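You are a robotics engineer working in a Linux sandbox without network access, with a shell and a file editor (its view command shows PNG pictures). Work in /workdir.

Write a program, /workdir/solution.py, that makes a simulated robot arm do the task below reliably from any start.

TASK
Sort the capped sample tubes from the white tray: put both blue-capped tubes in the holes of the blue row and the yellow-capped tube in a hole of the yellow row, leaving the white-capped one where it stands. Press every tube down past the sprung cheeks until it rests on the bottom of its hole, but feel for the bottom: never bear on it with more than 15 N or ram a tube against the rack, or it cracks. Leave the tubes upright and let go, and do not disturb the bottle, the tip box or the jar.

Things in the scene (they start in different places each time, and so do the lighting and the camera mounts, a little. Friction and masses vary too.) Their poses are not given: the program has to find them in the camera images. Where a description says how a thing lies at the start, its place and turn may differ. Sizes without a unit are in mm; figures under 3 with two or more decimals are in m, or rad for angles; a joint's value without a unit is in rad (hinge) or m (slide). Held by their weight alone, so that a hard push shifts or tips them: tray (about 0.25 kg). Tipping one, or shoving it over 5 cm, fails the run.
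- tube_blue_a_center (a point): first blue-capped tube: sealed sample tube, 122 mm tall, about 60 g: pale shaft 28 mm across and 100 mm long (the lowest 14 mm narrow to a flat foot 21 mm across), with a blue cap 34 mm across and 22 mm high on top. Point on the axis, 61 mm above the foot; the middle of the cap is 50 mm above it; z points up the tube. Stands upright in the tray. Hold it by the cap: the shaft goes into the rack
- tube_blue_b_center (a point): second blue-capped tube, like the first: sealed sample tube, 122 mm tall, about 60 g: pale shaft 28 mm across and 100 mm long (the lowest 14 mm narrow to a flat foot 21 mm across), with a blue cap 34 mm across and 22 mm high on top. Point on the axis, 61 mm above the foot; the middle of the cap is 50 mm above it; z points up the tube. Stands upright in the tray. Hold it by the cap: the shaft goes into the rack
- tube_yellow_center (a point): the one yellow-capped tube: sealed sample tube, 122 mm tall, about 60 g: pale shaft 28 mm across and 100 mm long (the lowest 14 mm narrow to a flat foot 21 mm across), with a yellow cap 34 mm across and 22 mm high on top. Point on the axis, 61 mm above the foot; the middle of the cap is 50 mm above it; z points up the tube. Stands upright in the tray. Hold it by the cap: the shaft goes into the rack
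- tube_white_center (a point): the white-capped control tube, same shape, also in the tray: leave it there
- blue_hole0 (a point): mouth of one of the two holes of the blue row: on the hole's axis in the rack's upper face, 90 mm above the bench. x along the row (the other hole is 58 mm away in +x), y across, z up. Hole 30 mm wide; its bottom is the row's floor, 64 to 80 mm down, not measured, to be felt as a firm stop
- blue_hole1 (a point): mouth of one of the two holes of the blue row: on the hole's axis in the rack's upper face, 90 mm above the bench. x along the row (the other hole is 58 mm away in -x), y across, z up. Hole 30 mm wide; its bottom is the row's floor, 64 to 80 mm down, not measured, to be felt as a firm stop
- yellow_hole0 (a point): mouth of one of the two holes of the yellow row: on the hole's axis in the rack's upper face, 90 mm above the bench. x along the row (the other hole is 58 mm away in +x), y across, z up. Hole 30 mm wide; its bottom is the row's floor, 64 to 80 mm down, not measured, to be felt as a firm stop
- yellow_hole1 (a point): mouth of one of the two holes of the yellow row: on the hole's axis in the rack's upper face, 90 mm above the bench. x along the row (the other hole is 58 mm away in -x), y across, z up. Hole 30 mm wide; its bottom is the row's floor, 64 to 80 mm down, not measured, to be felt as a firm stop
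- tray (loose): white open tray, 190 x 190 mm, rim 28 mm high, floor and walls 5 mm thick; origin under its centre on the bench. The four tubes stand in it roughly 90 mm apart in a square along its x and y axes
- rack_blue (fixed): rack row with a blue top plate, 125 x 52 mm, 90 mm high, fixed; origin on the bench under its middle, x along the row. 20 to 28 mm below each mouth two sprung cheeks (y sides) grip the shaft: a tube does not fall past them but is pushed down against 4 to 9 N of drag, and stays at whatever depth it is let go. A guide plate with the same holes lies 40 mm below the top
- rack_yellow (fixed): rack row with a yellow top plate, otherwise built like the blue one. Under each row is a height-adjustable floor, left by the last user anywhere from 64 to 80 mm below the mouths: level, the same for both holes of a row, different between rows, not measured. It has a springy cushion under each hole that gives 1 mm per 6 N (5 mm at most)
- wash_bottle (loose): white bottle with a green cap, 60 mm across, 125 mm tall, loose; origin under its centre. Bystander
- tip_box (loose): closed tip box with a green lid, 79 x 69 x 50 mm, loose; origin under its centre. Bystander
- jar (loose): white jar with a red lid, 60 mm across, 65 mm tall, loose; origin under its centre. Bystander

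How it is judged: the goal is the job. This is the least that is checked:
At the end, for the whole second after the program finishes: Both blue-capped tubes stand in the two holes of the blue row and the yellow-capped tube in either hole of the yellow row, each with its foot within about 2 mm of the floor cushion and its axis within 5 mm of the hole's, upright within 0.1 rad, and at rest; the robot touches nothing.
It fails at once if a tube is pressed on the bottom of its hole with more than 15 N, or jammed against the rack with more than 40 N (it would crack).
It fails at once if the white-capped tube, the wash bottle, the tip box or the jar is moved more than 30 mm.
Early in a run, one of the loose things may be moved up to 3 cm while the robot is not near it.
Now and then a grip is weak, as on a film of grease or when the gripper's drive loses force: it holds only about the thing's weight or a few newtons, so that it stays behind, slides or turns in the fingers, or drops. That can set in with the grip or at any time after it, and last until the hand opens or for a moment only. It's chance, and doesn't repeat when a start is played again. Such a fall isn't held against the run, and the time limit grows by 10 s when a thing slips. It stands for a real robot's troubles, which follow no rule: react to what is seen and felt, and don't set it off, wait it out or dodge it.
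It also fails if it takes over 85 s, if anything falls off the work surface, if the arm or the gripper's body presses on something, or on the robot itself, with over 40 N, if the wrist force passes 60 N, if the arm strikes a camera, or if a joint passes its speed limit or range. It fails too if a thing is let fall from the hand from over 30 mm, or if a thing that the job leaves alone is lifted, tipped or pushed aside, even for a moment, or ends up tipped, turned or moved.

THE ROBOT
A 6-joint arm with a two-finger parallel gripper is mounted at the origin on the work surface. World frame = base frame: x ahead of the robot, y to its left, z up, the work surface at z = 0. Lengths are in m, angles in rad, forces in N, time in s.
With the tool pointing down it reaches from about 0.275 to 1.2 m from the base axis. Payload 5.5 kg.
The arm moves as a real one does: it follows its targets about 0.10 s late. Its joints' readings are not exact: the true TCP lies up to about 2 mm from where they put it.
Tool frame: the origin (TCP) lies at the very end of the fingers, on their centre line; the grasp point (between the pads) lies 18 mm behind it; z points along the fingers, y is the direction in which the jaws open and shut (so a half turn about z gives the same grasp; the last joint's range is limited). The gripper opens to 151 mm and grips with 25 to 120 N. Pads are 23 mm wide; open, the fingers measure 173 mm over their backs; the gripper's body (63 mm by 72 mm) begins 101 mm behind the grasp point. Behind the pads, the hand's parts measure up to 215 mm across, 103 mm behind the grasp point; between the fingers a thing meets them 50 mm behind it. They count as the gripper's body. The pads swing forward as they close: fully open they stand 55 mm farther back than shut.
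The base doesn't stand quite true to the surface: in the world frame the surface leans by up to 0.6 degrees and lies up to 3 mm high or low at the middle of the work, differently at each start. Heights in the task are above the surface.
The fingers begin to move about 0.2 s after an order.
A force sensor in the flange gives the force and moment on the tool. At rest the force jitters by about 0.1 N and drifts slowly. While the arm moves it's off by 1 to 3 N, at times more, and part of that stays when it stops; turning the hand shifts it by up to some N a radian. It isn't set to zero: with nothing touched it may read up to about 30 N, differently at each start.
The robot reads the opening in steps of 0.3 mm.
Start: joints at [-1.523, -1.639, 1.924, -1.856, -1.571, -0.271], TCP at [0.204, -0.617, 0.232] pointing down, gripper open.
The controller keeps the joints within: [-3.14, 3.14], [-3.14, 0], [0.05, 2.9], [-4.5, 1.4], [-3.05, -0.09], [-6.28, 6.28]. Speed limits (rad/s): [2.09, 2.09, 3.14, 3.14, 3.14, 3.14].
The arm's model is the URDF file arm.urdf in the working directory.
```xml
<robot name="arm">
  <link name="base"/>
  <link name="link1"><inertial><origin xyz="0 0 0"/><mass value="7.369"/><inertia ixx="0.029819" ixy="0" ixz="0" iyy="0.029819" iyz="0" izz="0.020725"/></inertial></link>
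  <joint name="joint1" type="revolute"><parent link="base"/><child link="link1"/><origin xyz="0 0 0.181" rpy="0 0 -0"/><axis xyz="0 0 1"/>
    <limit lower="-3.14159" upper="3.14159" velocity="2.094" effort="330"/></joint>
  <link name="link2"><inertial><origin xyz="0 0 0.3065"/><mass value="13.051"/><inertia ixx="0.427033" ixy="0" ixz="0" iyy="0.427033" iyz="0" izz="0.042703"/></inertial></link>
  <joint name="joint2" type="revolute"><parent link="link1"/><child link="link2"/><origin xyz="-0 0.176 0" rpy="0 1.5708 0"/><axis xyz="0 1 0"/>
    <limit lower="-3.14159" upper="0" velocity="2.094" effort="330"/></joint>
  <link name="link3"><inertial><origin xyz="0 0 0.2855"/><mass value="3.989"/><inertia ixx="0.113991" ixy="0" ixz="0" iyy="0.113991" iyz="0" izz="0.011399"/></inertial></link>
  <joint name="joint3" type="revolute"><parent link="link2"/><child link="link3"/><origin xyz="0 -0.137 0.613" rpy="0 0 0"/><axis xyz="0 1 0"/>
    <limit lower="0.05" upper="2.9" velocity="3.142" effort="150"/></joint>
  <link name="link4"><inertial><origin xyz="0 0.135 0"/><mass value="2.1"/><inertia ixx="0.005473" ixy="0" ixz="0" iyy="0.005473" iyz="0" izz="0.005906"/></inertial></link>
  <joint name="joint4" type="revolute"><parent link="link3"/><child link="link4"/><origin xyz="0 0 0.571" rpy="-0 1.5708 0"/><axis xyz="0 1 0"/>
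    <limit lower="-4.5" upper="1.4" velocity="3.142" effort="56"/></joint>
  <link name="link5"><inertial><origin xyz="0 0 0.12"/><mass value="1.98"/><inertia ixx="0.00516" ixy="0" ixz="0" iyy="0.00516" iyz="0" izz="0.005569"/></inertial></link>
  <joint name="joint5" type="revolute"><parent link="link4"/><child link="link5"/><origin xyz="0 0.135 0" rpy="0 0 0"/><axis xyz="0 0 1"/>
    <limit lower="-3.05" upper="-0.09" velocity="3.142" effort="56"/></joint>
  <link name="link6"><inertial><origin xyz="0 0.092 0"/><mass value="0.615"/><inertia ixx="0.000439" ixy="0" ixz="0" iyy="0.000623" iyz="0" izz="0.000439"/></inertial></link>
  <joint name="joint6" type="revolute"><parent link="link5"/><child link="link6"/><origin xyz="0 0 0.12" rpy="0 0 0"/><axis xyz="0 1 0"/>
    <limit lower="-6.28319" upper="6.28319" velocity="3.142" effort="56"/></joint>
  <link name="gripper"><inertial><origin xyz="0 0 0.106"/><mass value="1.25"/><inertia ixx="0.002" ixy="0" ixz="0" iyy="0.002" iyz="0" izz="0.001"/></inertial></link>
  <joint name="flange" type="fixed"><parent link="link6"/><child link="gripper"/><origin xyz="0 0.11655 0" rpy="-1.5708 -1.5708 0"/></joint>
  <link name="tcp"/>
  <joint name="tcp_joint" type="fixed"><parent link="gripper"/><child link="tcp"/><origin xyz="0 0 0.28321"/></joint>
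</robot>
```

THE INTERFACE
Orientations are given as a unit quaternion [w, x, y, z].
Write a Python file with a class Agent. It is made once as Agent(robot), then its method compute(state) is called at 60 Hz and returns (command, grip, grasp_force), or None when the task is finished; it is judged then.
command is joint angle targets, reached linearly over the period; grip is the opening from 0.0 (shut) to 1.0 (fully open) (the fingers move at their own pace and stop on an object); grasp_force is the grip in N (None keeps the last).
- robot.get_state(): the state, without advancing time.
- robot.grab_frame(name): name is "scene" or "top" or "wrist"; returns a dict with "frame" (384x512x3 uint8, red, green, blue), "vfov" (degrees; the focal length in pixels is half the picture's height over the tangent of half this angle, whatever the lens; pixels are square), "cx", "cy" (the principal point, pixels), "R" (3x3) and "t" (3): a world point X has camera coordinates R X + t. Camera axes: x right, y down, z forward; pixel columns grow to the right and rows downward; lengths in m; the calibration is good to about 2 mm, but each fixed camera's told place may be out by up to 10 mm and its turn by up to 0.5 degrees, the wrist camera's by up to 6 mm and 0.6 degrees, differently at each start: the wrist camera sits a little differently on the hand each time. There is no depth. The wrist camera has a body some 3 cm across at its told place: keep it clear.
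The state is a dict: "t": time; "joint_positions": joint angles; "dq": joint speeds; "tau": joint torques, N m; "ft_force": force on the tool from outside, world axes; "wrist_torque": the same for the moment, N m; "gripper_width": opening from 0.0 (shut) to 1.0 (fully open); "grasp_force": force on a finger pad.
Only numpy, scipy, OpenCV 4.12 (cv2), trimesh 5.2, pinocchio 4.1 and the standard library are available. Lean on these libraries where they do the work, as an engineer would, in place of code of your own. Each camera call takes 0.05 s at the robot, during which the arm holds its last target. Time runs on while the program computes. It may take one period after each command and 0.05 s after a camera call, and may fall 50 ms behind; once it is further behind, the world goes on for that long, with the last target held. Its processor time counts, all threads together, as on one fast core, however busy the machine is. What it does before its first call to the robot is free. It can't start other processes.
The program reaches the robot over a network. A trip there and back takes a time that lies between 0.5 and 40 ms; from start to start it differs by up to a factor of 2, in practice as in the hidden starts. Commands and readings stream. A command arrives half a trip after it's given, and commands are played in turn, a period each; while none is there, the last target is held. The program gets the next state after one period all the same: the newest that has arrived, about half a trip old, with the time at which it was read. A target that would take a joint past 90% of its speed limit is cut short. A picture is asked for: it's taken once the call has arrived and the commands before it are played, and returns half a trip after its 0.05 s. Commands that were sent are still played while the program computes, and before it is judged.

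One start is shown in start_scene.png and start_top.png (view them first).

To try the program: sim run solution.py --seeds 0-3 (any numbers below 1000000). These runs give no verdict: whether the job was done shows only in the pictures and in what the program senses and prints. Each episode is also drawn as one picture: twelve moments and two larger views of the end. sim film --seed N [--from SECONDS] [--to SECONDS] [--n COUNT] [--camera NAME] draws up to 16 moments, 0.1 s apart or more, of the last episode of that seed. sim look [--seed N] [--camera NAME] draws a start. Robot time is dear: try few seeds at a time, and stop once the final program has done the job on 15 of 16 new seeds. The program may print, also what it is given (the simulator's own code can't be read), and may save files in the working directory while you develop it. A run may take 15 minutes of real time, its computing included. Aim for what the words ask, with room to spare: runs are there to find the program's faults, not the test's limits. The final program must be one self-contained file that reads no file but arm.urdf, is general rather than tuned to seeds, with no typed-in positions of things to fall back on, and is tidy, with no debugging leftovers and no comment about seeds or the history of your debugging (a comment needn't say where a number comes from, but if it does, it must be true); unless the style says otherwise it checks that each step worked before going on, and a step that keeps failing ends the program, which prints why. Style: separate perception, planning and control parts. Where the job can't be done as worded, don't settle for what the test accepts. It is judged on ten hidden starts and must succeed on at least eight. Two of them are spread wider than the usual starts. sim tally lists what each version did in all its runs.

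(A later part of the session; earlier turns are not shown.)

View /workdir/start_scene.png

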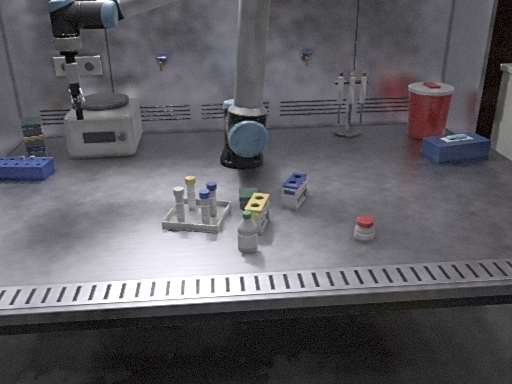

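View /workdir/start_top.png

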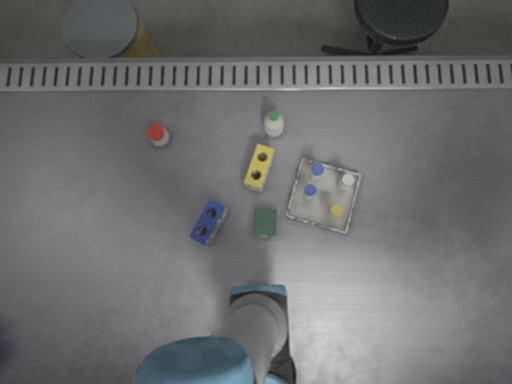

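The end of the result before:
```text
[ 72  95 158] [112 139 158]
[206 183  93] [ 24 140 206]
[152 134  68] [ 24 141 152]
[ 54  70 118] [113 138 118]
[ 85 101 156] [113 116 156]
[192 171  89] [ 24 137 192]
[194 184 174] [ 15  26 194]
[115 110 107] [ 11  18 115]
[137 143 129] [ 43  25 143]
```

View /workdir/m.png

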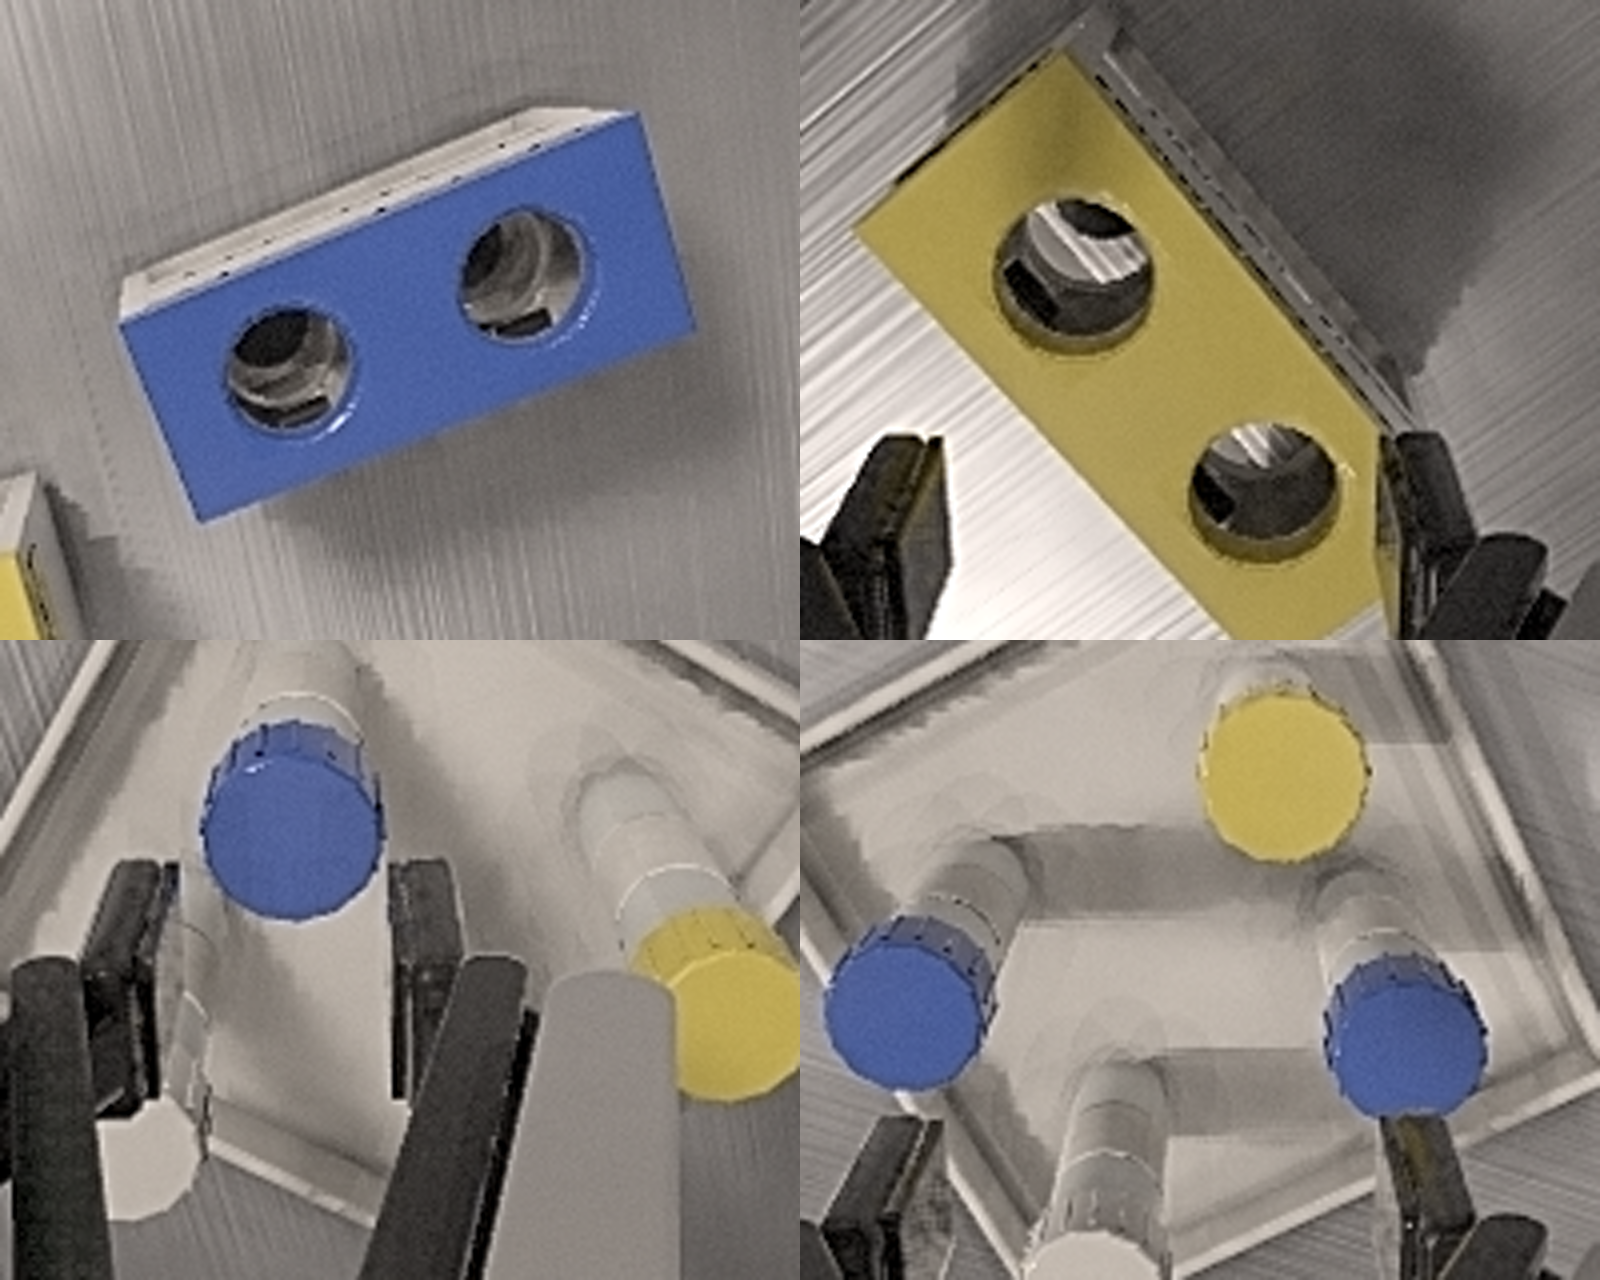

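```bash
cd /workdir; cat > dev/fit0.py <<'E'
import cv2,numpy as np,pickle,time
from scipy.optimize import least_squares
from scipy.spatial.transform import Rotation as Rot
np.set_printoptions(precision=4,suppress=True,linewidth=150)
S,L=pickle.load(open('dev/ex.pkl','rb'))
W=[s for s in S if s['name']=='wrist'][1:]
def outl(img,col):
    f=cv2.GaussianBlur(img.astype(np.float32),(0,0),.7); r,g,b=cv2.split(f)
    c=(b-(r+g)/2)*(1 if col=='b' else -1)
    m=((c>.25*(f.max(2)+20))&((r<1.5*g) )).astype(np.uint8)
    cs,h=cv2.findContours(m,cv2.RETR_CCOMP,cv2.CHAIN_APPROX_NONE); out=[]
    for k,hh in zip(cs,h[0] if h is not None else []):
        if len(k)<50: continue
        p=k[:,0].astype(np.float32); t=np.roll(p,-3,0)-np.roll(p,3,0); n=np.c_[-t[:,1],t[:,0]]; n/=np.linalg.norm(n,axis=1)[:,None]+1e-9
        s=np.arange(-3,3.6,.5,dtype=np.float32); q=p[:,None]+n[:,None]*s[:,None]
        pr=cv2.remap(c,q[...,0],q[...,1],cv2.INTER_LINEAR); d=np.maximum(-np.diff(pr,axis=1),0)**2
        o=(d*(s[1:]-.25)).sum(1)/(d.sum(1)+1e-9); p=p+n*o[:,None]
        ok=(p>4).all(1)&(p<[507,379]).all(1)
        out.append((p[ok][::2],hh[3]>=0))
    return out
def proj(v,X,he):
    Y=X@v['R'].T+v['t']; Y=Y@Rot.from_rotvec(he[3:6]).as_matrix().T+he[:3]
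    u=Y[:,:2]/Y[:,2:]; u=u*(1+he[7]+he[6]*(u**2).sum(1))[:,None]
    return u*192/np.tan(np.radians(v['vfov'])/2)+[v['cx'],v['cy']]
def sd(P,p):
    h=P[cv2.convexHull(P.astype(np.float32),returnPoints=False)[:,0]]; e=np.roll(h,-1,0)-h; n=np.c_[e[:,1],-e[:,0]]; n/=np.linalg.norm(n,axis=1)[:,None]
    return (p@n.T-(h*n).sum(1)).max(1)
a=np.linspace(0,2*np.pi,32,endpoint=False); ring=np.c_[np.cos(a),np.sin(a),0*a]
def plate(x,th): 
    B=np.array([[i*.0625,j*.026,k] for i in(-1,1) for j in(-1,1) for k in(0,-th)]); return B@Rot.from_euler('z',x[3]).as_matrix().T+x[:3]
def hole(x,s,dz,r): return ring*r+x[:3]+np.array([np.cos(x[3])*s*.029,np.sin(x[3])*s*.029,dz])
def cap(x,r): return np.r_[ring*r,ring*r-[0,0,.022]]+x
racks=np.array([[.603,.2017,.09,.08],[.438,.1448,.09,0]]); caps=np.array([[.423,-.209,.127],[.45,-.315,.127],[.497,-.268,.127]])
obs=[]
for vi,v in enumerate(W):
  for col in 'by':
    for p,inner in outl(v['frame'],col):
        if len(p)<20: continue
        c=[]
        for i,r in enumerate(racks):
            if 'by'[i]==col:
                if inner: c+=[(np.linalg.norm(proj(v,hole(r,s,0,.015),np.zeros(8)).mean(0)-p.mean(0)),'h',i,s) for s in(-1,1)]
                else: c.append((np.linalg.norm(proj(v,r[None,:3],np.zeros(8))-p.mean(0)),'r',i,0))
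        for i,r in enumerate(caps):
            if 'bby'[i]==col and not inner: c.append((np.linalg.norm(proj(v,r[None],np.zeros(8))-p.mean(0)),'c',i,0))
        b=min(c)
        if b[0]<30: obs.append((vi,p,*b[1:]))
def res(x,kinds,ret=False):
    he=x[:8]; R=x[8:16].reshape(2,4); C=x[16:25].reshape(3,3); th,rh,rc,th2,bias=x[25:]; o=[]
    for vi,p,k,i,s in obs:
        if k not in kinds: continue
        v=W[vi]
        if k=='r': o.append(sd(proj(v,plate(R[i],th),he),p)-bias)
        if k=='c': o.append(sd(proj(v,cap(C[i],rc),he),p))
        if k=='h': o.append(np.maximum(*[sd(proj(v,hole(R[i],s,dz,rh),he),p) for dz in(0,-th2)]))
        if ret: print(vi,k,i,len(p),np.percentile(o[-1],[10,50,90]))
    return np.r_[np.concatenate(o),(x-x0)/sig*.5]
x0=np.r_[np.zeros(8),racks.ravel(),caps.ravel(),.003,.015,.017,.004,0]
sig=np.r_[[.003]*3,[.006]*3,.05,.005,[1]*17,.003,.002,.002,.003,1]
for kinds in ['rch','r','h','c']:
    x=x0 if kinds=='rch' else xa
    for fs in [3,.4]: x=least_squares(res,x,args=(kinds,),loss='cauchy',f_scale=fs,x_scale=np.minimum(sig,.01),max_nfev=25).x
    print(kinds,x[:8],x[8:16],x[16:25],x[25:],sep='\n  ')
    if kinds=='rch': xa=x; res(x,kinds,True)
E
python dev/fit0.py
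```

```text
rch
  [ 0.0027  0.0007  0.0003 -0.0029 -0.0062 -0.0094 -0.0168 -0.0118]
  [0.6021 0.2071 0.0986 0.1547 0.436  0.1464 0.0992 0.0199]
  [ 0.4234 -0.2084  0.1337  0.4511 -0.312   0.133   0.4974 -0.2664  0.1343]
  [0.0045 0.0154 0.0162 0.0076 0.0386]
0 c 0 42 [-6.7276 -0.25    0.0307]
0 c 1 48 [-2.4589 -0.0583  0.2052]
0 r 1 49 [-0.0844  0.2657  5.1072]
0 c 2 52 [-1.7726 -0.0361  0.4117]
1 c 1 54 [-5.047  -0.962   0.2411]
1 c 0 54 [-6.9391 -0.0096  0.3122]
1 c 2 62 [-1.6847  0.3886  0.6024]
2 c 1 54 [-1.5083 -0.1664  0.3846]
2 c 0 58 [-3.0864 -0.012   0.5985]
2 c 2 60 [-0.3882  0.0552  0.6482]
3 c 0 64 [-3.1005 -0.2248  0.4749]
3 c 2 54 [-14.2441  -2.3843   0.4357]
4 c 0 64 [-13.5673  -0.9056   0.4849]
4 c 2 68 [-0.1827  0.0565  0.9565]
5 c 0 64 [-3.0718 -0.257   0.4577]
5 c 2 67 [-7.2632 -0.1274  0.3154]
6 c 0 64 [-3.0346 -0.226   0.4611]
6 c 2 55 [-14.1869  -2.171    0.3602]
7 r 0 175 [-0.3045 -0.0875  0.0926]
7 h 0 45 [-0.6995 -0.3563  0.1167]
7 h 0 47 [-0.48   -0.0629  0.2483]
7 r 1 174 [-10.4056   0.7337   1.1923]
7 h 1 33 [-1.7329 -0.6419  0.0864]
7 h 1 35 [-1.7763 -1.0042  0.1728]
8 r 0 158 [-0.2818 -0.1077  0.0407]
8 h 0 49 [-0.8656  0.0473  0.7816]
8 h 0 53 [-0.4287  0.0944  0.3333]
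8 r 1 146 [-0.3261  0.2576  0.6034]
8 h 1 28 [-1.5264 -0.2679  0.0243]
8 h 1 35 [-1.568  -0.2449  0.4418]
9 r 0 145 [-0.5685 -0.1188  0.1865]
9 h 0 46 [-0.3367  0.7129  1.2549]
9 h 0 49 [-0.0866  0.3399  1.1942]
9 r 1 147 [-18.0019  -0.4417   0.1453]
9 h 1 39 [-1.2832 -0.1734  0.3508]
10 r 0 245 [-23.3132  -6.4005  -0.1525]
10 h 0 57 [-0.4934  0.4474  1.5625]
10 r 1 183 [-21.2873   0.3779   1.8157]
10 h 1 35 [-1.219  -0.3302  0.2911]
11 h 0 59 [-0.0868  0.2559  0.8155]
11 r 1 178 [-3.4388 -0.0099  0.6089]
11 h 1 46 [-1.4783 -0.4116  0.3071]
11 h 1 55 [-1.2333 -0.2268  0.348 ]
r
  [ 0.0029  0.0013  0.0004 -0.0063 -0.0065 -0.0082 -0.004   0.0029]
  [0.6019 0.2071 0.0932 0.1555 0.4363 0.1465 0.0945 0.0206]
  [ 0.423 -0.209  0.127  0.45  -0.315  0.127  0.497 -0.268  0.127]
  [0.0034 0.015  0.017  0.004  0.0308]
h
  [ 0.0044  0.0013  0.0004 -0.0051 -0.0111 -0.0084 -0.0132  0.0022]
  [0.6015 0.2072 0.096  0.16   0.436  0.1471 0.0942 0.0206]
  [ 0.423 -0.209  0.127  0.45  -0.315  0.127  0.497 -0.268  0.127]
  [0.003  0.0153 0.017  0.0079 0.    ]
c
  [ 0.0049 -0.0015 -0.0004  0.0035 -0.0137 -0.0109  0.0059 -0.0589]
  [0.603  0.2017 0.09   0.08   0.438  0.1448 0.09   0.    ]
  [ 0.4232 -0.2078  0.1457  0.451  -0.3127  0.1448  0.4976 -0.2662  0.1468]
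  [0.003  0.015  0.0162 0.004  0.    ]
```

```bash
cd /workdir; cat >> dev/fit0.py <<'E'
x=xa;he=x[:8]; R=x[8:16].reshape(2,4); C=x[16:25].reshape(3,3); th,rh,rc,th2,bias=x[25:]
def draw(vi,x0,y0):
    im=cv2.resize(W[vi]['frame'][y0:y0+160,x0:x0+200,::-1],None,fx=4,fy=4,interpolation=cv2.INTER_CUBIC)
    f=lambda p:((p-[x0,y0]+.5)*4-.5)
    for P in [plate(r,th) for r in R]+[cap(c,rc) for c in C]+[hole(r,s,0,.015) for r in R for s in(-1,1)]:
        cv2.polylines(im,[cv2.convexHull(f(proj(W[vi],P,he)).round().astype(np.int32))],True,(0,255,0))
    for o in obs:
        if o[0]==vi:
            for p in f(o[1]): cv2.circle(im,tuple(p.round().astype(int)),2,(0,0,255),-1)
    return im
cv2.imwrite('m.png',np.vstack([np.hstack([draw(7,90,130),draw(11,150,100)]),np.hstack([draw(5,170,150),draw(1,150,90)])]))
E
python dev/fit0.py >/dev/null
```

View /workdir/m.png

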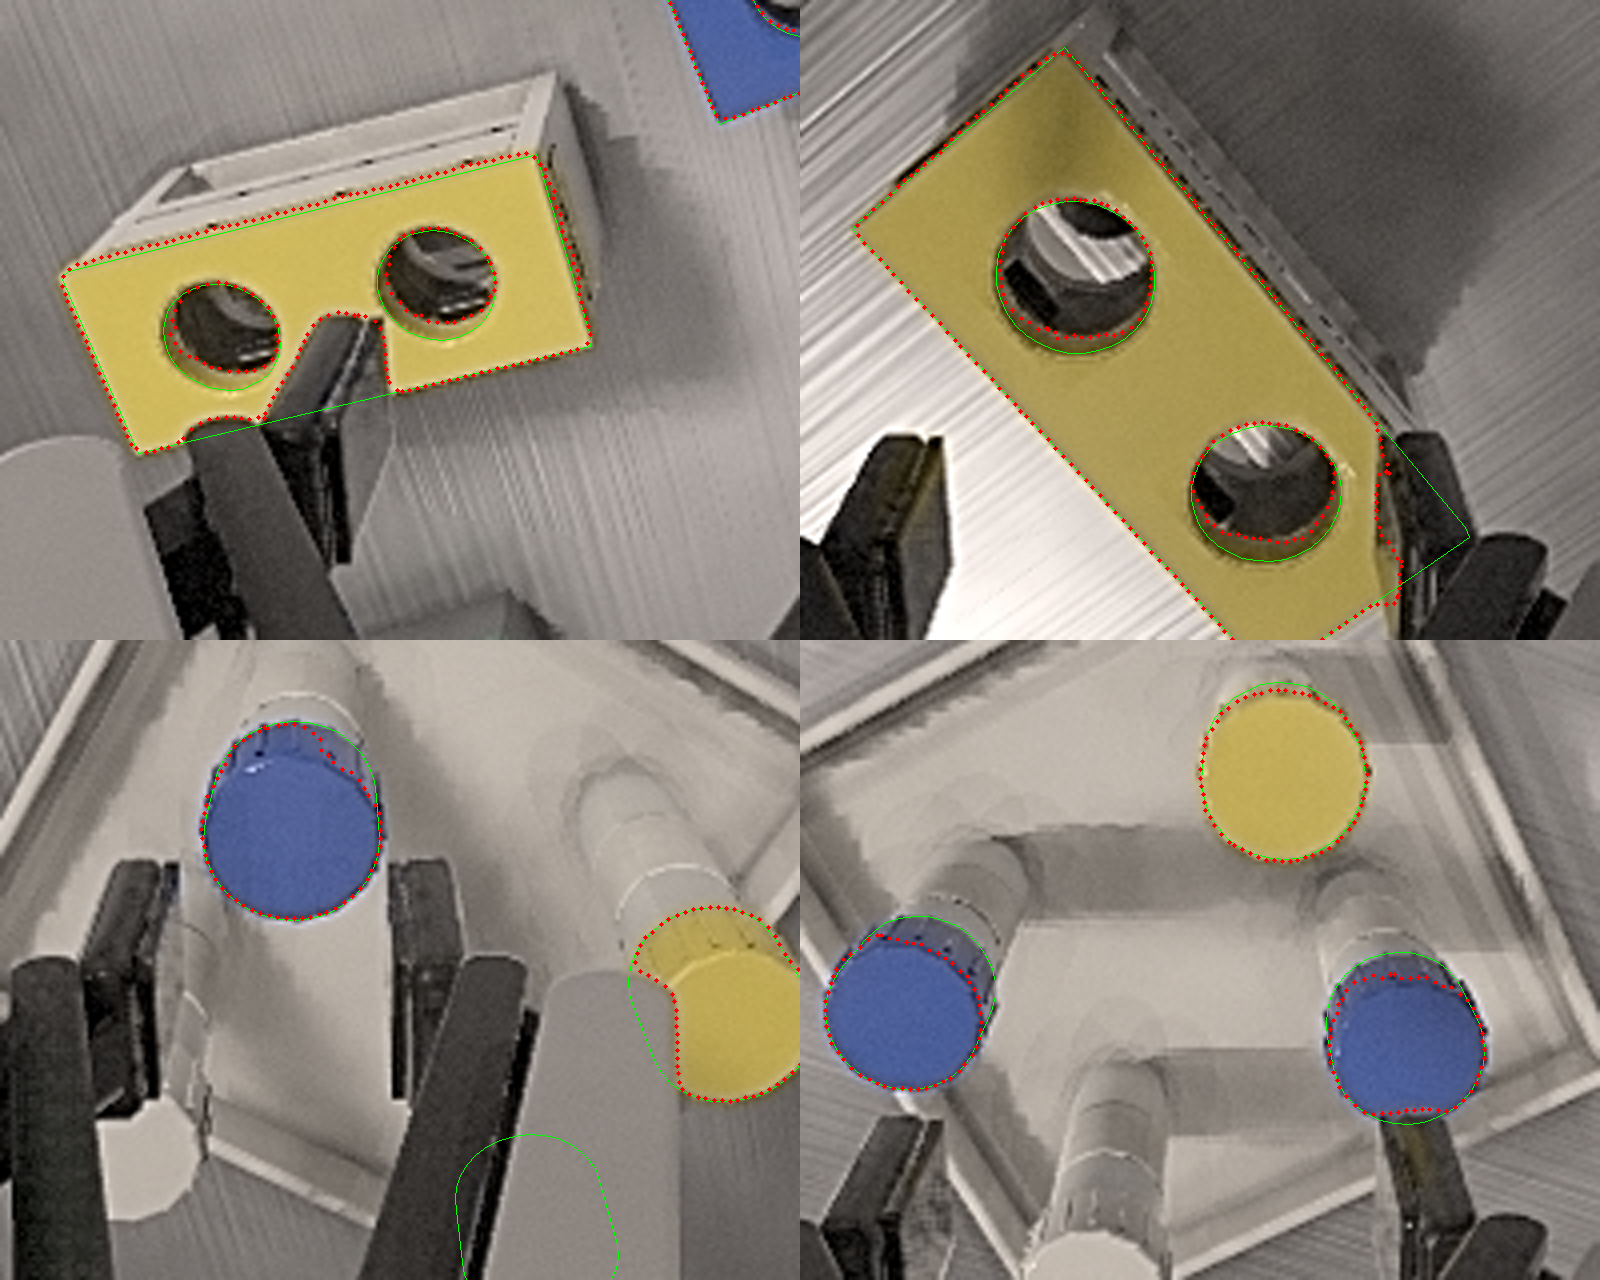

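```bash
cd /workdir; cat > solution.py <<'E'
"""Sort capped sample tubes from a tray into two rack rows, feeling for the bottom of each hole."""
from collections import deque
from dataclasses import dataclass, field

import cv2
import numpy as np
import pinocchio as pin
from scipy.optimize import least_squares
from scipy.spatial.transform import Rotation

cv2.setNumThreads(1)

DT = 1 / 60
UP = np.array([0.0, 0.0, 1.0])

# Sizes of the things, m.
TUBE_LENGTH, SHAFT_RADIUS = 0.122, 0.014
CAP_RADIUS, CAP_HEIGHT = 0.017, 0.022
CAP_SEEN_RADIUS = 0.0165
CAP_ABOVE_FOOT = 0.111
TRAY_HALF, TRAY_RIM, TRAY_FLOOR = 0.095, 0.028, 0.005
RACK_HALF, RACK_HEIGHT = (0.0625, 0.026), 0.090
PLATE_THICKNESS = 0.008
HOLE_RADIUS, HOLE_PITCH = 0.015, 0.058
FLOOR_DEPTHS = (0.064, 0.080)

MAX_OPENING = 0.151
OPENING = 0.056
GRIP_FORCE = 40.0
CAP_IN_HAND = np.array([0.0, 0.0, -0.020])


class Setback(Exception):
    """A step did not work; it may be tried again."""


class Failure(Exception):
    """The job cannot be finished."""


def unit(v):
    return v / np.linalg.norm(v)


def pose(position, rotation):
    T = np.eye(4)
    T[:3, :3], T[:3, 3] = rotation, position
    return T


def apply(T, points):
    return points @ T[:3, :3].T + T[:3, 3]


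def shifted(T, offset):
    return pose(T[:3, 3] + offset, T[:3, :3])


def about_z(yaw):
    return pin.exp3(UP * yaw)


def downward(yaw, tilt=0.0):
    """Tool orientation pointing down with its x axis at `yaw`, then tilted about the jaws' axis."""
    return about_z(yaw) @ np.diag([1.0, -1.0, -1.0]) @ pin.exp3(np.array([0.0, tilt, 0.0]))


def heading(T):
    """The yaw of `downward` that has the same jaw axis as T."""
    return np.arctan2(T[0, 1], -T[1, 1])


def wrap(angle):
    return (angle + np.pi) % (2 * np.pi) - np.pi


def circle(centre, axis, radius, count=32):
    a = unit(np.cross(axis, [1.0, 0.0, 0.0] if abs(axis[0]) < 0.8 else UP))
    turn = np.linspace(0, 2 * np.pi, count, endpoint=False)[:, None]
    return centre + radius * (np.cos(turn) * a + np.sin(turn) * np.cross(axis, a))


def cylinder(start, axis, length, radius, rings=2, count=32):
    ring = circle(start, axis, radius, count)
    return np.vstack([ring + axis * s for s in np.linspace(0, length, rings)])


@dataclass(eq=False)
class Rack:
    colour: str
    centre: np.ndarray  # middle of the upper face
    yaw: float

    def mouth(self, index):
        return self.centre + about_z(self.yaw)[:, 0] * HOLE_PITCH * (index - 0.5)

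    def corners(self, depth=0.0):
        x, y = RACK_HALF
        flat = np.array([[x, y, -depth], [-x, y, -depth], [-x, -y, -depth], [x, -y, -depth]])
        return self.centre + flat @ about_z(self.yaw).T


@dataclass(eq=False)
class Tube:
    colour: str
    cap: np.ndarray  # middle of the cap
    axis: np.ndarray = field(default_factory=UP.copy)
    sightings: list = field(default_factory=list)
    hole: int = None  # the hole it stands in
    seated: bool = False


# ---------------------------------------------------------------- perception

class View:
    """One picture with its camera model."""

    def __init__(self, shot, correction=None):
        self.image = cv2.GaussianBlur(shot["frame"].astype(np.float32), (0, 0), 0.7)
        sample = self.image[::6, ::6].reshape(-1, 3) + 1
        self.image /= np.median(sample / sample.mean(1, keepdims=True), axis=0)
        self.R, self.t = np.array(shot["R"]), np.array(shot["t"])
        self.focal = self.image.shape[0] / 2 / np.tan(np.radians(shot["vfov"]) / 2)
        self.principal = np.array([shot["cx"], shot["cy"]])
        # Shift (3), turn (3) and radial distortion (1) on top of the told calibration.
        self.correction = np.zeros(7) if correction is None else correction

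    def extrinsics(self):
        turn = pin.exp3(self.correction[3:6])
        return turn @ self.R, turn @ self.t + self.correction[:3]

    def position(self):
        R, t = self.extrinsics()
        return -R.T @ t

    def project(self, points):
        R, t = self.extrinsics()
        local = np.atleast_2d(points) @ R.T + t
        u = local[:, :2] / local[:, 2:]
        return u * (1 + self.correction[6] * (u * u).sum(1, keepdims=True)) * self.focal + self.principal

    def at_height(self, pixels, z):
        """Where the pixels' rays cross the level z."""
        u = (np.atleast_2d(pixels) - self.principal) / self.focal
        u = u / (1 + self.correction[6] * (u * u).sum(1, keepdims=True))
        rays, eye = np.c_[u, np.ones(len(u))] @ self.extrinsics()[0], self.position()
        return eye + rays * (z - eye[2]) / rays[:, 2:]

    def chroma(self, colour):
        """How strongly each pixel shows the colour, and the mask of those that clearly do."""
        r, g, b = cv2.split(self.image)
        if colour == "blue":
            strength, hue_fits = b - (r + g) / 2, b - g > 1.3 * (g - r)
        elif colour == "yellow":
            strength, hue_fits = (r + g) / 2 - b, np.abs(r - g) < 0.7 * (g - b)
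        elif colour == "green":
            strength, hue_fits = g - (r + b) / 2, g > b
        else:
            strength, hue_fits = r - (g + b) / 2, r - g > 2 * (g - b)
        mask = (strength > 0.14 * (np.maximum(np.maximum(r, g), b) + 40)) & hue_fits
        return strength, cv2.morphologyEx(mask.astype(np.uint8), cv2.MORPH_OPEN, np.ones((3, 3), np.uint8))

    def outlines(self, colour, min_length=40):
        """Sub-pixel outlines of the coloured patches, as (points, is_hole) pairs."""
        strength, mask = self.chroma(colour)
        contours, tree = cv2.findContours(mask, cv2.RETR_CCOMP, cv2.CHAIN_APPROX_NONE)
        steps = np.arange(-3, 3.6, 0.5, dtype=np.float32)
        found = []
        for i, contour in enumerate(contours):
            if len(contour) < min_length:
                continue
            p = contour[:, 0].astype(np.float32)
            along = np.roll(p, -3, 0) - np.roll(p, 3, 0)
            normal = along[:, ::-1] * np.float32([-1, 1]) / (np.linalg.norm(along, axis=1)[:, None] + 1e-6)
            probe = p[:, None] + normal[:, None] * steps[:, None]
            profile = cv2.remap(strength, probe[..., 0], probe[..., 1], cv2.INTER_LINEAR)
            fall = np.maximum(-np.diff(profile, axis=1), 0) ** 2
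            p = p + normal * ((fall * (steps[1:] - 0.25)).sum(1) / (fall.sum(1) + 1e-6))[:, None]
            p = p[(p > 4).all(1) & (p < np.array(mask.shape[::-1]) - 5).all(1)]
            if len(p) >= min_length / 2:
                found.append((p.astype(float), tree[0, i, 3] >= 0))
        return found

    def patches(self, colour, z):
        """The coloured patches on the level z within reach, as (centre, length, width, yaw)."""
        found = []
        for points, is_hole in self.outlines(colour, 16):
            flat = self.at_height(points, z)[:, :2]
            (x, y), (a, b), angle = cv2.minAreaRect(flat.astype(np.float32))
            if not is_hole and x > 0.15 and 0.25 < np.hypot(x, y) < 1.05:
                found.append((np.array([x, y, z]), max(a, b), min(a, b), np.radians(angle + 90 * (a < b))))
        return found


def outside(model, points):
    """Signed distance of image points from the convex hull of the model's image points."""
    hull = model[cv2.convexHull(model.astype(np.float32), returnPoints=False)[:, 0]]
    edge = np.roll(hull, -1, 0) - hull
    normal = edge[:, ::-1] * [1, -1] / np.linalg.norm(edge, axis=1)[:, None]
    return (points @ normal.T - (hull * normal).sum(1)).max(1)


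def robust_fit(residuals, start, spread, scales=(3.0, 0.5)):
    """Least squares on pixel residuals that shrugs off outliers, with a Gaussian prior about `start`."""
    x = np.zeros(len(start))
    for scale in scales:
        def cost(y):
            r = residuals(start + y * spread)
            return np.r_[np.sign(r) * scale * np.sqrt(np.log1p((r / scale) ** 2)), y]
        x = least_squares(lambda y: cost(y - 10), x + 10, diff_step=1e-5, max_nfev=12, ftol=1e-4, xtol=1e-5).x - 10
    return start + x * spread


def plate_misfit(view, rack, points, hole):
    """Pixel errors of an outline of a rack's plate; edges where its side wall shows count for less."""
    if hole is None:
        top = outside(view.project(rack.corners()), points)
        both = outside(view.project(np.r_[rack.corners(), rack.corners(PLATE_THICKNESS / 2)]), points)
    else:
        rim = circle(rack.mouth(hole), UP, HOLE_RADIUS)
        top = outside(view.project(rim), points)
        both = np.maximum(top, outside(view.project(rim - UP * PLATE_THICKNESS), points))
    return both / (1 + 2 * np.abs(top - both))


def cap_misfit(view, cap, axis, points):
    model = cylinder(cap - axis * CAP_HEIGHT / 2, axis, CAP_HEIGHT, CAP_SEEN_RADIUS)
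    return outside(view.project(model), points)


class Perception:
    """Finds the things in the pictures and keeps what is known of them."""

    def __init__(self, robot):
        self.robot = robot
        self.correction = np.zeros(7)
        self.racks, self.tubes = {}, []
        self.bystanders = []  # (top centre, radius)
        self.plate_outlines = []

    def look(self, camera="wrist"):
        return View(self.robot.grab_frame(camera), self.correction if camera == "wrist" else None)

    @property
    def bench(self):
        return np.mean([rack.centre[2] for rack in self.racks.values()]) - RACK_HEIGHT

    def survey(self):
        """Rough places of everything from the overhead camera."""
        view = self.look("top")
        self.tubes = []
        for colour, count in (("blue", 2), ("yellow", 1)):
            plates = [p for p in view.patches(colour, RACK_HEIGHT) if 0.1 < p[1] < 0.16 and 0.035 < p[2] < 0.08]
            caps = [p for p in view.patches(colour, TRAY_FLOOR + CAP_ABOVE_FOOT) if 0.02 < p[2] and p[1] < 0.06]
            if not plates or len(caps) < count:
                raise Setback(f"the overhead camera shows {len(plates)} {colour} rows and {len(caps)} {colour} caps")
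            centre, _, _, yaw = min(plates, key=lambda p: abs(p[1] - 2 * RACK_HALF[0]))
            self.racks[colour] = Rack(colour, centre, yaw)
            caps.sort(key=lambda p: abs(p[2] - 2 * CAP_RADIUS))
            self.tubes += [Tube(colour, p[0]) for p in caps[:count]]
        self.bystanders = (
            [(p[0], 0.030) for p in view.patches("green", 0.125) if 0.015 < p[2] < 0.045]
            + [(p[0], 0.050) for p in view.patches("green", 0.050) if 0.05 < p[2] < 0.11]
            + [(p[0], 0.030) for p in view.patches("red", 0.065) if 0.04 < p[2] < 0.09])

    def note_plates(self):
        """Take a wrist picture and keep the plates' outlines in it."""
        view = self.look()
        for rack in self.racks.values():
            outlines = view.outlines(rack.colour)
            plate = view.project(rack.corners())
            shells = [p for p, is_hole in outlines if not is_hole and len(p) > 200
                      and np.linalg.norm(p.mean(0) - plate.mean(0)) < 45]
            if not shells:
                continue
            shell = max(shells, key=len)
            self.plate_outlines.append((view, rack.colour, shell[::4], None))
            mouths = view.project([rack.mouth(0), rack.mouth(1)]) + shell.mean(0) - plate.mean(0)
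            for points, is_hole in outlines:
                off = np.linalg.norm(mouths - points.mean(0), axis=1)
                if is_hole and off.min() < 25:
                    self.plate_outlines.append((view, rack.colour, points[::3], int(off.argmin())))

    def calibrate(self):
        """Fit the racks and the wrist camera's mounting together to the kept outlines."""
        colours = list(self.racks)

        def unpack(x):
            self.correction[:] = x[:7]
            return {c: Rack(c, p[:3], p[3]) for c, p in zip(colours, x[7:].reshape(-1, 4))}

        def residuals(x):
            racks = unpack(x)
            return np.concatenate([plate_misfit(v, racks[c], p, h) for v, c, p, h in self.plate_outlines])

        rough = self.racks
        start = np.concatenate([np.zeros(7)] + [[*r.centre[:2], RACK_HEIGHT, r.yaw] for r in rough.values()])
        spread = np.array([0.003] * 3 + [0.005] * 3 + [0.02] + [0.02, 0.02, 0.003, 0.1] * 2)
        x = start.copy()
        for i, colour in enumerate(colours):
            flat = [v.at_height(p, RACK_HEIGHT)[:, :2] for v, c, p, h in self.plate_outlines if c == colour and h is None]
            if len(flat) < 2:
                raise Setback(f"the wrist camera did not see the {colour} row twice")
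            start[7 + 4 * i:9 + 4 * i] = np.median([cv2.minAreaRect(f.astype(np.float32))[0] for f in flat], axis=0)
        x = robust_fit(residuals, start, spread)
        self.error = np.median(np.abs(residuals(x)))
        if self.error > 0.6:
            raise Setback(f"the rows fit their pictures badly ({self.error:.1f} px)")
        self.racks = unpack(x)
        offset = np.mean([self.racks[c].centre - rough[c].centre for c in colours], axis=0)
        for point in [t.cap for t in self.tubes] + [b[0] for b in self.bystanders]:
            point += offset

    def cap_outline(self, view, colour, cap, reach):
        """The cap-sized outline nearest to where `cap` would show, if it is within `reach` of that."""
        size = view.focal / np.linalg.norm(cap - view.position())
        expected = view.project(cap)[0]
        best = None
        for points, is_hole in view.outlines(colour):
            centre, radius = cv2.minEnclosingCircle(points.astype(np.float32))
            off = np.linalg.norm(centre - expected) / size
            if not is_hole and 0.7 < radius / size / CAP_RADIUS < 1.6 and off < reach:
                best, reach = points, off
        return best

    def sight_standing(self, view, tube, reach=0.05):
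        """Refine the place of a standing tube; False if it is not seen standing."""
        points = self.cap_outline(view, tube.colour, tube.cap, reach)
        if points is None:
            return False
        start = view.at_height(cv2.minEnclosingCircle(points.astype(np.float32))[0], tube.cap[2])[0]
        if np.linalg.norm(start - tube.cap) > 0.0035:
            tube.sightings = []
        sightings = tube.sightings[-2:] + [(view, points[::2])]
        cap = robust_fit(lambda x: np.concatenate([cap_misfit(v, x, UP, p) for v, p in sightings]),
                         start, np.array([0.01, 0.01, 0.001]), (1.5, 0.5))
        self.last = cap_misfit(view, cap, UP, points)
        if np.mean(np.abs(self.last) < 1.2) < 0.5:
            return False
        tube.cap, tube.sightings = cap, sightings
        return True

    def cap_in_hand(self, tube, hand, expected):
        """The cap's place in the tool frame, or None if it is not seen between the fingers."""
        view = self.look()
        near = apply(hand, expected)
        centre = view.project(near)[0]
        outlines = [p for p, is_hole in view.outlines(tube.colour) if not is_hole]
        points = np.vstack(outlines) if outlines else np.zeros((0, 2))
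        points = points[(np.abs(points - centre) < [40, 75]).all(1)][::2]
        if len(points) < 25:
            return None

        def misfit(x):
            return cap_misfit(view, apply(hand, x), -hand[:3, 2], points)

        def support(x):
            return np.sum(np.abs(misfit(x)) < 1.0)

        start = max((expected + UP * dz for dz in sorted(np.arange(-0.04, 0.04, 0.002), key=abs)), key=support)
        found = robust_fit(misfit, start, np.array([0.0002, 0.0005, 0.01]), (0.7,))
        self.last = support(found), len(points)
        return found if support(found) >= 25 else None


# ------------------------------------------------------------------ planning

class Planner:
    """Chooses hand poses and heights that keep clear of what is known."""

    def __init__(self, scene):
        self.scene = scene
        self.white = self.tray = None

    def place_tray(self):
        """The white tube and the tray, from the square that the four tubes form."""
        caps = [t.cap for t in self.scene.tubes]
        corner = max(range(3), key=lambda i: np.linalg.norm(caps[i - 1] - caps[i - 2]))
        a, b = caps[corner - 1], caps[corner - 2]
        self.white = Tube("white", a + b - caps[corner])
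        diagonal = a - b
        self.tray = pose([*(a + b)[:2] / 2, self.scene.bench], about_z(np.arctan2(diagonal[1], diagonal[0]) + np.pi / 4))

    def obstacles(self, skip=None):
        """Points on the surfaces of the known things."""
        bench, clouds = self.scene.bench, []
        for tube in self.scene.tubes + [self.white]:
            if tube is not skip:
                clouds.append(cylinder(tube.cap + tube.axis * CAP_HEIGHT / 2, -tube.axis, TUBE_LENGTH, CAP_RADIUS, 9, 10))
        for top, radius in self.scene.bystanders:
            clouds.append(cylinder(top, -UP, top[2] - bench, radius, 7, 20))
        rim = apply(self.tray, np.array([[1, 1, 0], [-1, 1, 0], [-1, -1, 0], [1, -1, 0]]) * TRAY_HALF + UP * TRAY_RIM)
        loops = [rim, rim - UP * TRAY_RIM / 2]
        loops += [rack.corners(depth) for rack in self.scene.racks.values() for depth in np.linspace(0, 0.08, 6)]
        clouds += [np.linspace(loop, np.roll(loop, 1, 0), 16).reshape(-1, 3) for loop in loops]
        return np.vstack(clouds)

    @staticmethod
    def clearance(hand, points, opening=OPENING, fingers=True):
        """Least distance from the points to the hand, which is modelled as boxes in the tool frame."""
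        half = opening / 2
        boxes = [((0.0, 0.0, -0.085), (0.018, half + 0.048, 0.040)),
                 ((0.0, 0.0, -0.200), (0.040, 0.075, 0.085)),
                 ((0.100, 0.0, -0.223), (0.025, 0.040, 0.025)),
                 ((0.0, 0.0, -0.400), (0.075, 0.075, 0.115))]
        if fingers:
            boxes.append(((0.0, 0.0, -0.025), (0.012, half + 0.012, 0.025)))
        local = (points - hand[:3, 3]) @ hand[:3, :3]
        gaps = [np.abs(local - centre) - size for centre, size in boxes]
        return min((np.linalg.norm(np.maximum(g, 0), axis=1) + np.minimum(g.max(1), 0)).min() for g in gaps)

    def grasp_yaw(self, tube, current):
        """The turn of the hand that leaves most room round a standing tube's cap."""
        points = self.obstacles(tube)
        points = points[points[:, 2] > tube.cap[2] - 0.025]

        def merit(yaw):
            hand = pose(tube.cap + UP * CAP_IN_HAND[2], downward(yaw))
            return min(self.clearance(hand, points), 0.035) - 0.004 * abs(yaw - current)

        return max(current + np.radians(np.arange(-90, 91, 10)), key=merit)

    def insertion_yaw(self, tube, rack, hole, current):
        """Jaws across the row, unless something stands in the way of that."""
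        points = self.obstacles(tube)
        points = points[points[:, 2] > rack.centre[2] + 0.005]
        tcp = rack.mouth(hole) + UP * (CAP_ABOVE_FOOT + CAP_IN_HAND[2] - FLOOR_DEPTHS[1])

        def merit(turn):
            yaw = rack.yaw + turn
            room = self.clearance(pose(tcp, downward(yaw)), points)
            return min(room, 0.012) - 0.005 * abs(np.sin(turn)) - 0.0005 * abs(wrap(yaw - current))

        return rack.yaw + max(np.radians(np.arange(0, 360, 15)), key=merit)

    def free_height(self, start, goal, skip=None, radius=0.07):
        """A height that clears everything along the straight way from start to goal."""
        points = self.obstacles(skip)
        way = (goal - start)[:2]
        share = np.clip((points[:, :2] - start[:2]) @ way / (way @ way + 1e-9), 0, 1)
        near = np.linalg.norm(points[:, :2] - start[:2] - share[:, None] * way, axis=1) < radius
        return points[near, 2].max(initial=self.scene.bench) + 0.02


# ------------------------------------------------------------------- control

def ease(u):
    u = np.clip(u, 0.0, 1.0)
    return u ** 3 * (10 - 15 * u + 6 * u * u)


class Arm:
    """Motion and touch. The motions are generators that yield once per control period."""

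    def __init__(self):
        self.model = pin.buildModelFromUrdf("arm.urdf")
        self.data = self.model.createData()
        self.tcp = self.model.getFrameId("tcp")
        self.state = self.q = self.target = None
        self.grip = 1.0
        self.forces = deque(maxlen=30)

    def update(self, state):
        self.state = state
        self.forces.append(np.array(state["ft_force"]))
        if self.q is None:
            self.q = np.array(state["joint_positions"])
            self.target = self.forward(self.q)

    def forward(self, q):
        pin.framesForwardKinematics(self.model, self.data, q)
        return self.data.oMf[self.tcp].homogeneous.copy()

    def inverse(self, T, q):
        for _ in range(30):
            now = self.forward(q)
            error = np.r_[T[:3, 3] - now[:3, 3], pin.log3(T[:3, :3] @ now[:3, :3].T)]
            if np.abs(error).max() < 1e-6:
                if np.all((q > self.model.lowerPositionLimit + 0.03) & (q < self.model.upperPositionLimit - 0.03)):
                    return q
                break
            J = pin.computeFrameJacobian(self.model, self.data, q, self.tcp, pin.LOCAL_WORLD_ALIGNED)
            q = q + np.clip(np.linalg.solve(J, error), -0.5, 0.5)
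        raise Setback(f"the hand cannot reach {T[:3, 3].round(3)}")

    @property
    def hand(self):
        return self.forward(np.array(self.state["joint_positions"]))

    @property
    def opening(self):
        return self.state["gripper_width"] * MAX_OPENING

    def force(self, count=3):
        return np.mean(list(self.forces)[-count:], axis=0)

    def command(self, T):
        self.q, self.target = self.inverse(T, self.q), T

    def wait(self, seconds):
        for _ in range(round(seconds / DT)):
            yield

    def settle(self):
        """Wait until the arm has caught up with its target."""
        for _ in range(40):
            yield
            if np.abs(self.q - self.state["joint_positions"]).max() < 2e-4:
                return

    def path(self, goal):
        """The straight way to `goal` as a function of 0..1, turning the way that keeps the last joint in range."""
        start = self.target
        turn = wrap(heading(goal) - heading(start))
        if abs(self.q[5] - turn) > 5.0:
            turn -= np.sign(turn) * 2 * np.pi
        lean = pin.log3((about_z(turn) @ start[:3, :3]).T @ goal[:3, :3])
        return lambda u: pose(start[:3, 3] + u * (goal - start)[:3, 3],
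                              about_z(u * turn) @ start[:3, :3] @ pin.exp3(u * lean))

    def move(self, goal, accel=2.0, watch=None):
        """Move smoothly to `goal`; `watch` is called each period and may raise to break off."""
        path, joints = self.path(goal), [self.q]
        for u in np.linspace(0, 1, 11)[1:]:
            joints.append(self.inverse(path(u), joints[-1]))
        rates = 10 * np.abs(np.diff(joints, axis=0)).max(0)
        distance = np.linalg.norm((goal - self.target)[:3, 3])
        duration = max(0.2, np.sqrt(5.8 * distance / accel), np.sqrt(5.8 * rates.max() / 10),
                       (1.875 * rates / (0.8 * self.model.velocityLimit)).max())
        count = int(np.ceil(duration / DT))
        for i in range(count):
            self.command(path(ease((i + 1) / count)))
            yield
            if watch:
                watch()

    def set_opening(self, width):
        self.grip = width / MAX_OPENING

    def release(self, width=OPENING):
        self.set_opening(width)
        for _ in range(90):
            yield
            if self.opening > width - 0.003:
                return
        raise Failure("the gripper does not open")

    def close(self):
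        """Shut the fingers and wait until they have stopped."""
        self.set_opening(0.0)
        yield from self.wait(0.3)
        widths = deque(maxlen=8)
        for _ in range(60):
            widths.append(self.opening)
            if len(widths) == 8 and np.ptp(widths) < 0.0004:
                return
            yield

    def push(self, z, speed, zero, limit):
        """Go down to the height z, giving way to side forces; True if the upward force reached `limit` first."""
        v = 0.0
        while self.target[2, 3] > z + 1e-6:
            force = self.force() - zero
            if force[2] > limit:
                self.command(shifted(self.target, UP * (self.hand[2, 3] - self.target[2, 3])))
                return True
            left = self.target[2, 3] - z
            v = min(speed, v + 0.15 * DT, 0.004 + np.sqrt(0.2 * left))
            side = np.sign(force[:2]) * np.maximum(np.abs(force[:2]) - 0.8, 0)
            self.command(shifted(self.target, np.r_[np.clip(0.0006 * side, -0.005, 0.005) * DT, -min(v * DT, left)]))
            yield
        return False


# ------------------------------------------------------------------ the job

class Agent:
    def __init__(self, robot):
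        self.arm = Arm()
        self.scene = Perception(robot)
        self.planner = Planner(self.scene)
        self.steps = self.job()
        self.in_hand = CAP_IN_HAND

    def compute(self, state):
        self.arm.update(state)
        try:
            next(self.steps)
        except StopIteration:
            return None
        except (Failure, Setback) as reason:
            self.say(f"giving up: {reason}")
            return None
        return self.arm.q, self.arm.grip, GRIP_FORCE

    def say(self, text):
        print(f"{self.arm.state['t']:5.1f} s: {text}")

    def job(self):
        self.arm.set_opening(OPENING)
        self.scene.survey()
        yield from self.measure_racks()
        yield from self.measure_tray()
        for tube in self.scene.tubes:
            yield from self.pick(tube)
            yield from self.insert(tube)
            yield from self.seat(tube)

    def viewpoint(self, point, yaw, distance, tilt=0.0):
        """A hand pose that shows `point` in the upper part of the wrist picture, clear of the fingers."""
        R = downward(yaw, tilt)
        return pose(point - R @ [0.06, 0.0, distance], R)

    def measure_racks(self):
        arm, scene = self.arm, self.scene
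        first, second = sorted(scene.racks.values(), key=lambda r: r.centre[1])
        yaw = heading(arm.target)
        for rack, turn, distance, tilt in ((first, -0.4, 0.14, 0.0), (second, -1.5, 0.10, 0.35),
                                           (second, -2.9, 0.08, 0.0), (first, -3.6, 0.08, 0.0)):
            yield from arm.move(self.viewpoint(rack.centre, yaw + turn, distance, tilt), 3.0)
            yield from arm.settle()
            scene.note_plates()
        scene.calibrate()
        self.say(f"calibrated {scene.correction.round(4)} {scene.error:.2f} {[(r.centre.round(4), round(r.yaw, 3)) for r in scene.racks.values()]}")

    def measure_tray(self):
        arm, scene = self.arm, self.scene
        self.planner.place_tray()
        middle = self.planner.tray[:3, 3] + UP * TUBE_LENGTH
        yield from arm.move(self.viewpoint(middle, heading(arm.target) + 1.0, 0.12), 3.0)
        yield from arm.settle()
        view = scene.look()
        for tube in scene.tubes:
            print(scene.sight_standing(view, tube), tube.cap.round(4))
        self.planner.place_tray()

    def travel(self, goal, height, accel=2.0, watch=None):
        """Go to `goal` by way of `height`."""
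        arm = self.arm
        if arm.target[2, 3] < height - 0.001:
            yield from arm.move(shifted(arm.target, UP * (height - arm.target[2, 3])), accel, watch)
        yield from arm.move(shifted(goal, UP * max(height - goal[2, 3], 0.0)), accel, watch)
        if goal[2, 3] < height:
            yield from arm.move(goal, accel, watch)

    def check_hold(self):
        if self.arm.opening < 2 * CAP_RADIUS - 0.004:
            raise Setback("the cap has left the fingers")

    def pick(self, tube):
        arm, scene = self.arm, self.scene
        R = downward(self.planner.grasp_yaw(tube, heading(arm.target)))
        height = self.planner.free_height(arm.target[:3, 3], tube.cap)
        yield from self.travel(pose(tube.cap + UP * 0.055, R), height, 3.0)
        yield from arm.settle()
        if not scene.sight_standing(scene.look(), tube):
            raise Setback("no standing tube")
        self.say(f"cap {tube.cap.round(4)} {np.percentile(scene.last, [10, 50, 90]).round(2)}")
        grasp = pose(tube.cap - R @ CAP_IN_HAND, R)
        yield from arm.move(shifted(grasp, UP * 0.04))
        yield from arm.move(grasp, 1.0)
        yield from arm.close()
        self.check_hold()
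        self.in_hand = CAP_IN_HAND
        self.measure_hold(tube)
        yield from arm.move(shifted(grasp, UP * 0.01), 0.5)
        yield from arm.settle()
        self.measure_hold(tube)

    def measure_hold(self, tube):
        found = self.scene.cap_in_hand(tube, self.arm.hand, self.in_hand)
        self.say(f"in hand {None if found is None else (found * 1000).round(2)} {self.scene.last} w {self.arm.opening:.4f} f {self.arm.state['grasp_force']:.1f}")
        if found is None:
            raise Setback("the cap is not between the fingers")
        self.in_hand = found

    def tcp_height(self, tube, depth):
        return self.scene.racks[tube.colour].centre[2] - depth + CAP_ABOVE_FOOT + self.in_hand[2]

    def insert(self, tube):
        arm, scene = self.arm, self.scene
        rack = scene.racks[tube.colour]
        taken = [t.hole for t in scene.tubes if t.colour == tube.colour]
        hole = next(h for h in (0, 1) if h not in taken)
        R = downward(self.planner.insertion_yaw(tube, rack, hole, heading(arm.target)))
        foot = np.array([self.in_hand[0], 0.0, self.in_hand[2] + CAP_ABOVE_FOOT])
        height = self.planner.free_height(arm.target[:3, 3], rack.mouth(hole), tube) + foot[2]
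        yield from self.travel(pose(rack.mouth(hole) + UP * 0.005 - R @ foot, R), height, watch=self.check_hold)
        yield from arm.settle()
        self.measure_hold(tube)
        yield from arm.wait(0.15)
        self.zero = arm.force(8)
        for depth, speed, limit in ((0.002, 0.008, 4.0), (0.016, 0.015, 6.0), (0.046, 0.025, 14.0)):
            if (yield from arm.push(self.tcp_height(tube, depth), speed, self.zero, limit)):
                raise Setback("blocked")
        tube.hole = hole

    def seat(self, tube):
        arm = self.arm
        yield from arm.settle()
        self.measure_hold(tube)
        if (yield from arm.push(self.tcp_height(tube, 0.057), 0.02, self.zero, 14.0)):
            raise Setback("blocked")
        if (yield from arm.push(self.tcp_height(tube, 0.0605), 0.005, self.zero, 14.0)):
            raise Setback("blocked")
        drag = (arm.force(20) - self.zero)[2]
        found = yield from arm.push(self.tcp_height(tube, 0.085), 0.005, self.zero, drag + 4.0)
        yield from arm.wait(0.3)
        self.say(f"floor {found} drag {drag:.1f} now {(arm.force(8) - self.zero).round(1)} depth {self.tcp_height(tube, 0) - arm.hand[2, 3]:.4f}")
        self.measure_hold(tube)
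        tube.cap = apply(arm.hand, self.in_hand)
        yield from arm.release()
        yield from arm.move(shifted(arm.target, UP * 0.06))
        tube.seated = True
E
cat > dev/logged.py <<'E'
import sys, pickle, time, os, numpy as np
sys.path.insert(0,'/workdir')
import solution as S
class Tap:
    def __init__(s,r,o): s.r=r; s.o=o
    def grab_frame(s,n):
        f=s.r.grab_frame(n); a=s.o.arm
        s.o.shots.append(dict(f,name=n,time=a.state['t'],hand=a.hand,w=a.opening,corr=s.o.scene.correction.copy(),why=[sys._getframe(i).f_code.co_name for i in (2,3)])); return f
    def get_state(s): return s.r.get_state()
class Agent(S.Agent):
    def __init__(s,robot):
        s.shots=[]; s.log=[]; s.said=[]
        super().__init__(Tap(robot,s)); s.name=None
    def dump(s):
        if s.name is None: s.name='/workdir/dev/logs/%d.pkl'%(time.time()*1000); print('log',s.name)
        pickle.dump(dict(shots=s.shots,log=s.log,said=s.said,racks={c:(r.centre,r.yaw) for c,r in s.scene.racks.items()}),open(s.name,'wb'))
    def say(s,t):
        s.said.append((s.arm.state['t'],t)); super().say(t)
    def compute(s,st):
        try: r=super().compute(st)
        except Exception:
            s.dump(); raise
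        s.log.append((st['t'],*s.arm.hand[:3,3],*s.arm.target[:3,3],*st['ft_force'],*st['wrist_torque'],s.arm.opening,st['grasp_force']))
        if r is None or len(s.log)%600==0: s.dump()
        return r
E
mkdir -p dev/logs; sim run dev/logged.py --seeds 0
```

```text
seed 0: ran (19.47 s, 0.47 s of it while the program computed)
  peaks (forces smoothed over 0.04 s; joint_speed as a share of its limit): {'wrist_N': 5.47, 'joint_speed': 0.75}
  printed:
      6.7 s: calibrated [ 0.001   0.0024 -0.0009 -0.0043 -0.0003 -0.0094  0.0109] 0.13 [(array([0.6019, 0.207 , 0.0929]), np.float64(0.152)), (array([0.4363, 0.1465, 0.0952]), np.float64(0.019))]
    True [ 0.4501 -0.3109  0.1197]
    True [ 0.4232 -0.2085  0.1194]
    True [ 0.4964 -0.2666  0.1198]
      9.9 s: cap [ 0.4503 -0.312   0.1176] [-2.51 -0.33  0.03]
    log /workdir/dev/logs/1799218843707.pkl
     11.3 s: in hand [ -0.14  -0.02 -18.36] (np.int64(59), 87) w 0.0318 f 39.8
     11.9 s: in hand [ -0.29  -0.05 -18.1 ] (np.int64(57), 86) w 0.0318 f 40.2
     14.4 s: in hand [ -0.3    0.14 -18.57] (np.int64(47), 131) w 0.0318 f 40.3
     18.1 s: in hand None (np.int64(20), 163) w 0.0318 f 41.0
     18.1 s: giving up: the cap is not between the fingers
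seed 0 drawn, picture: /workdir/pics/film_2_0.png
1 run
```

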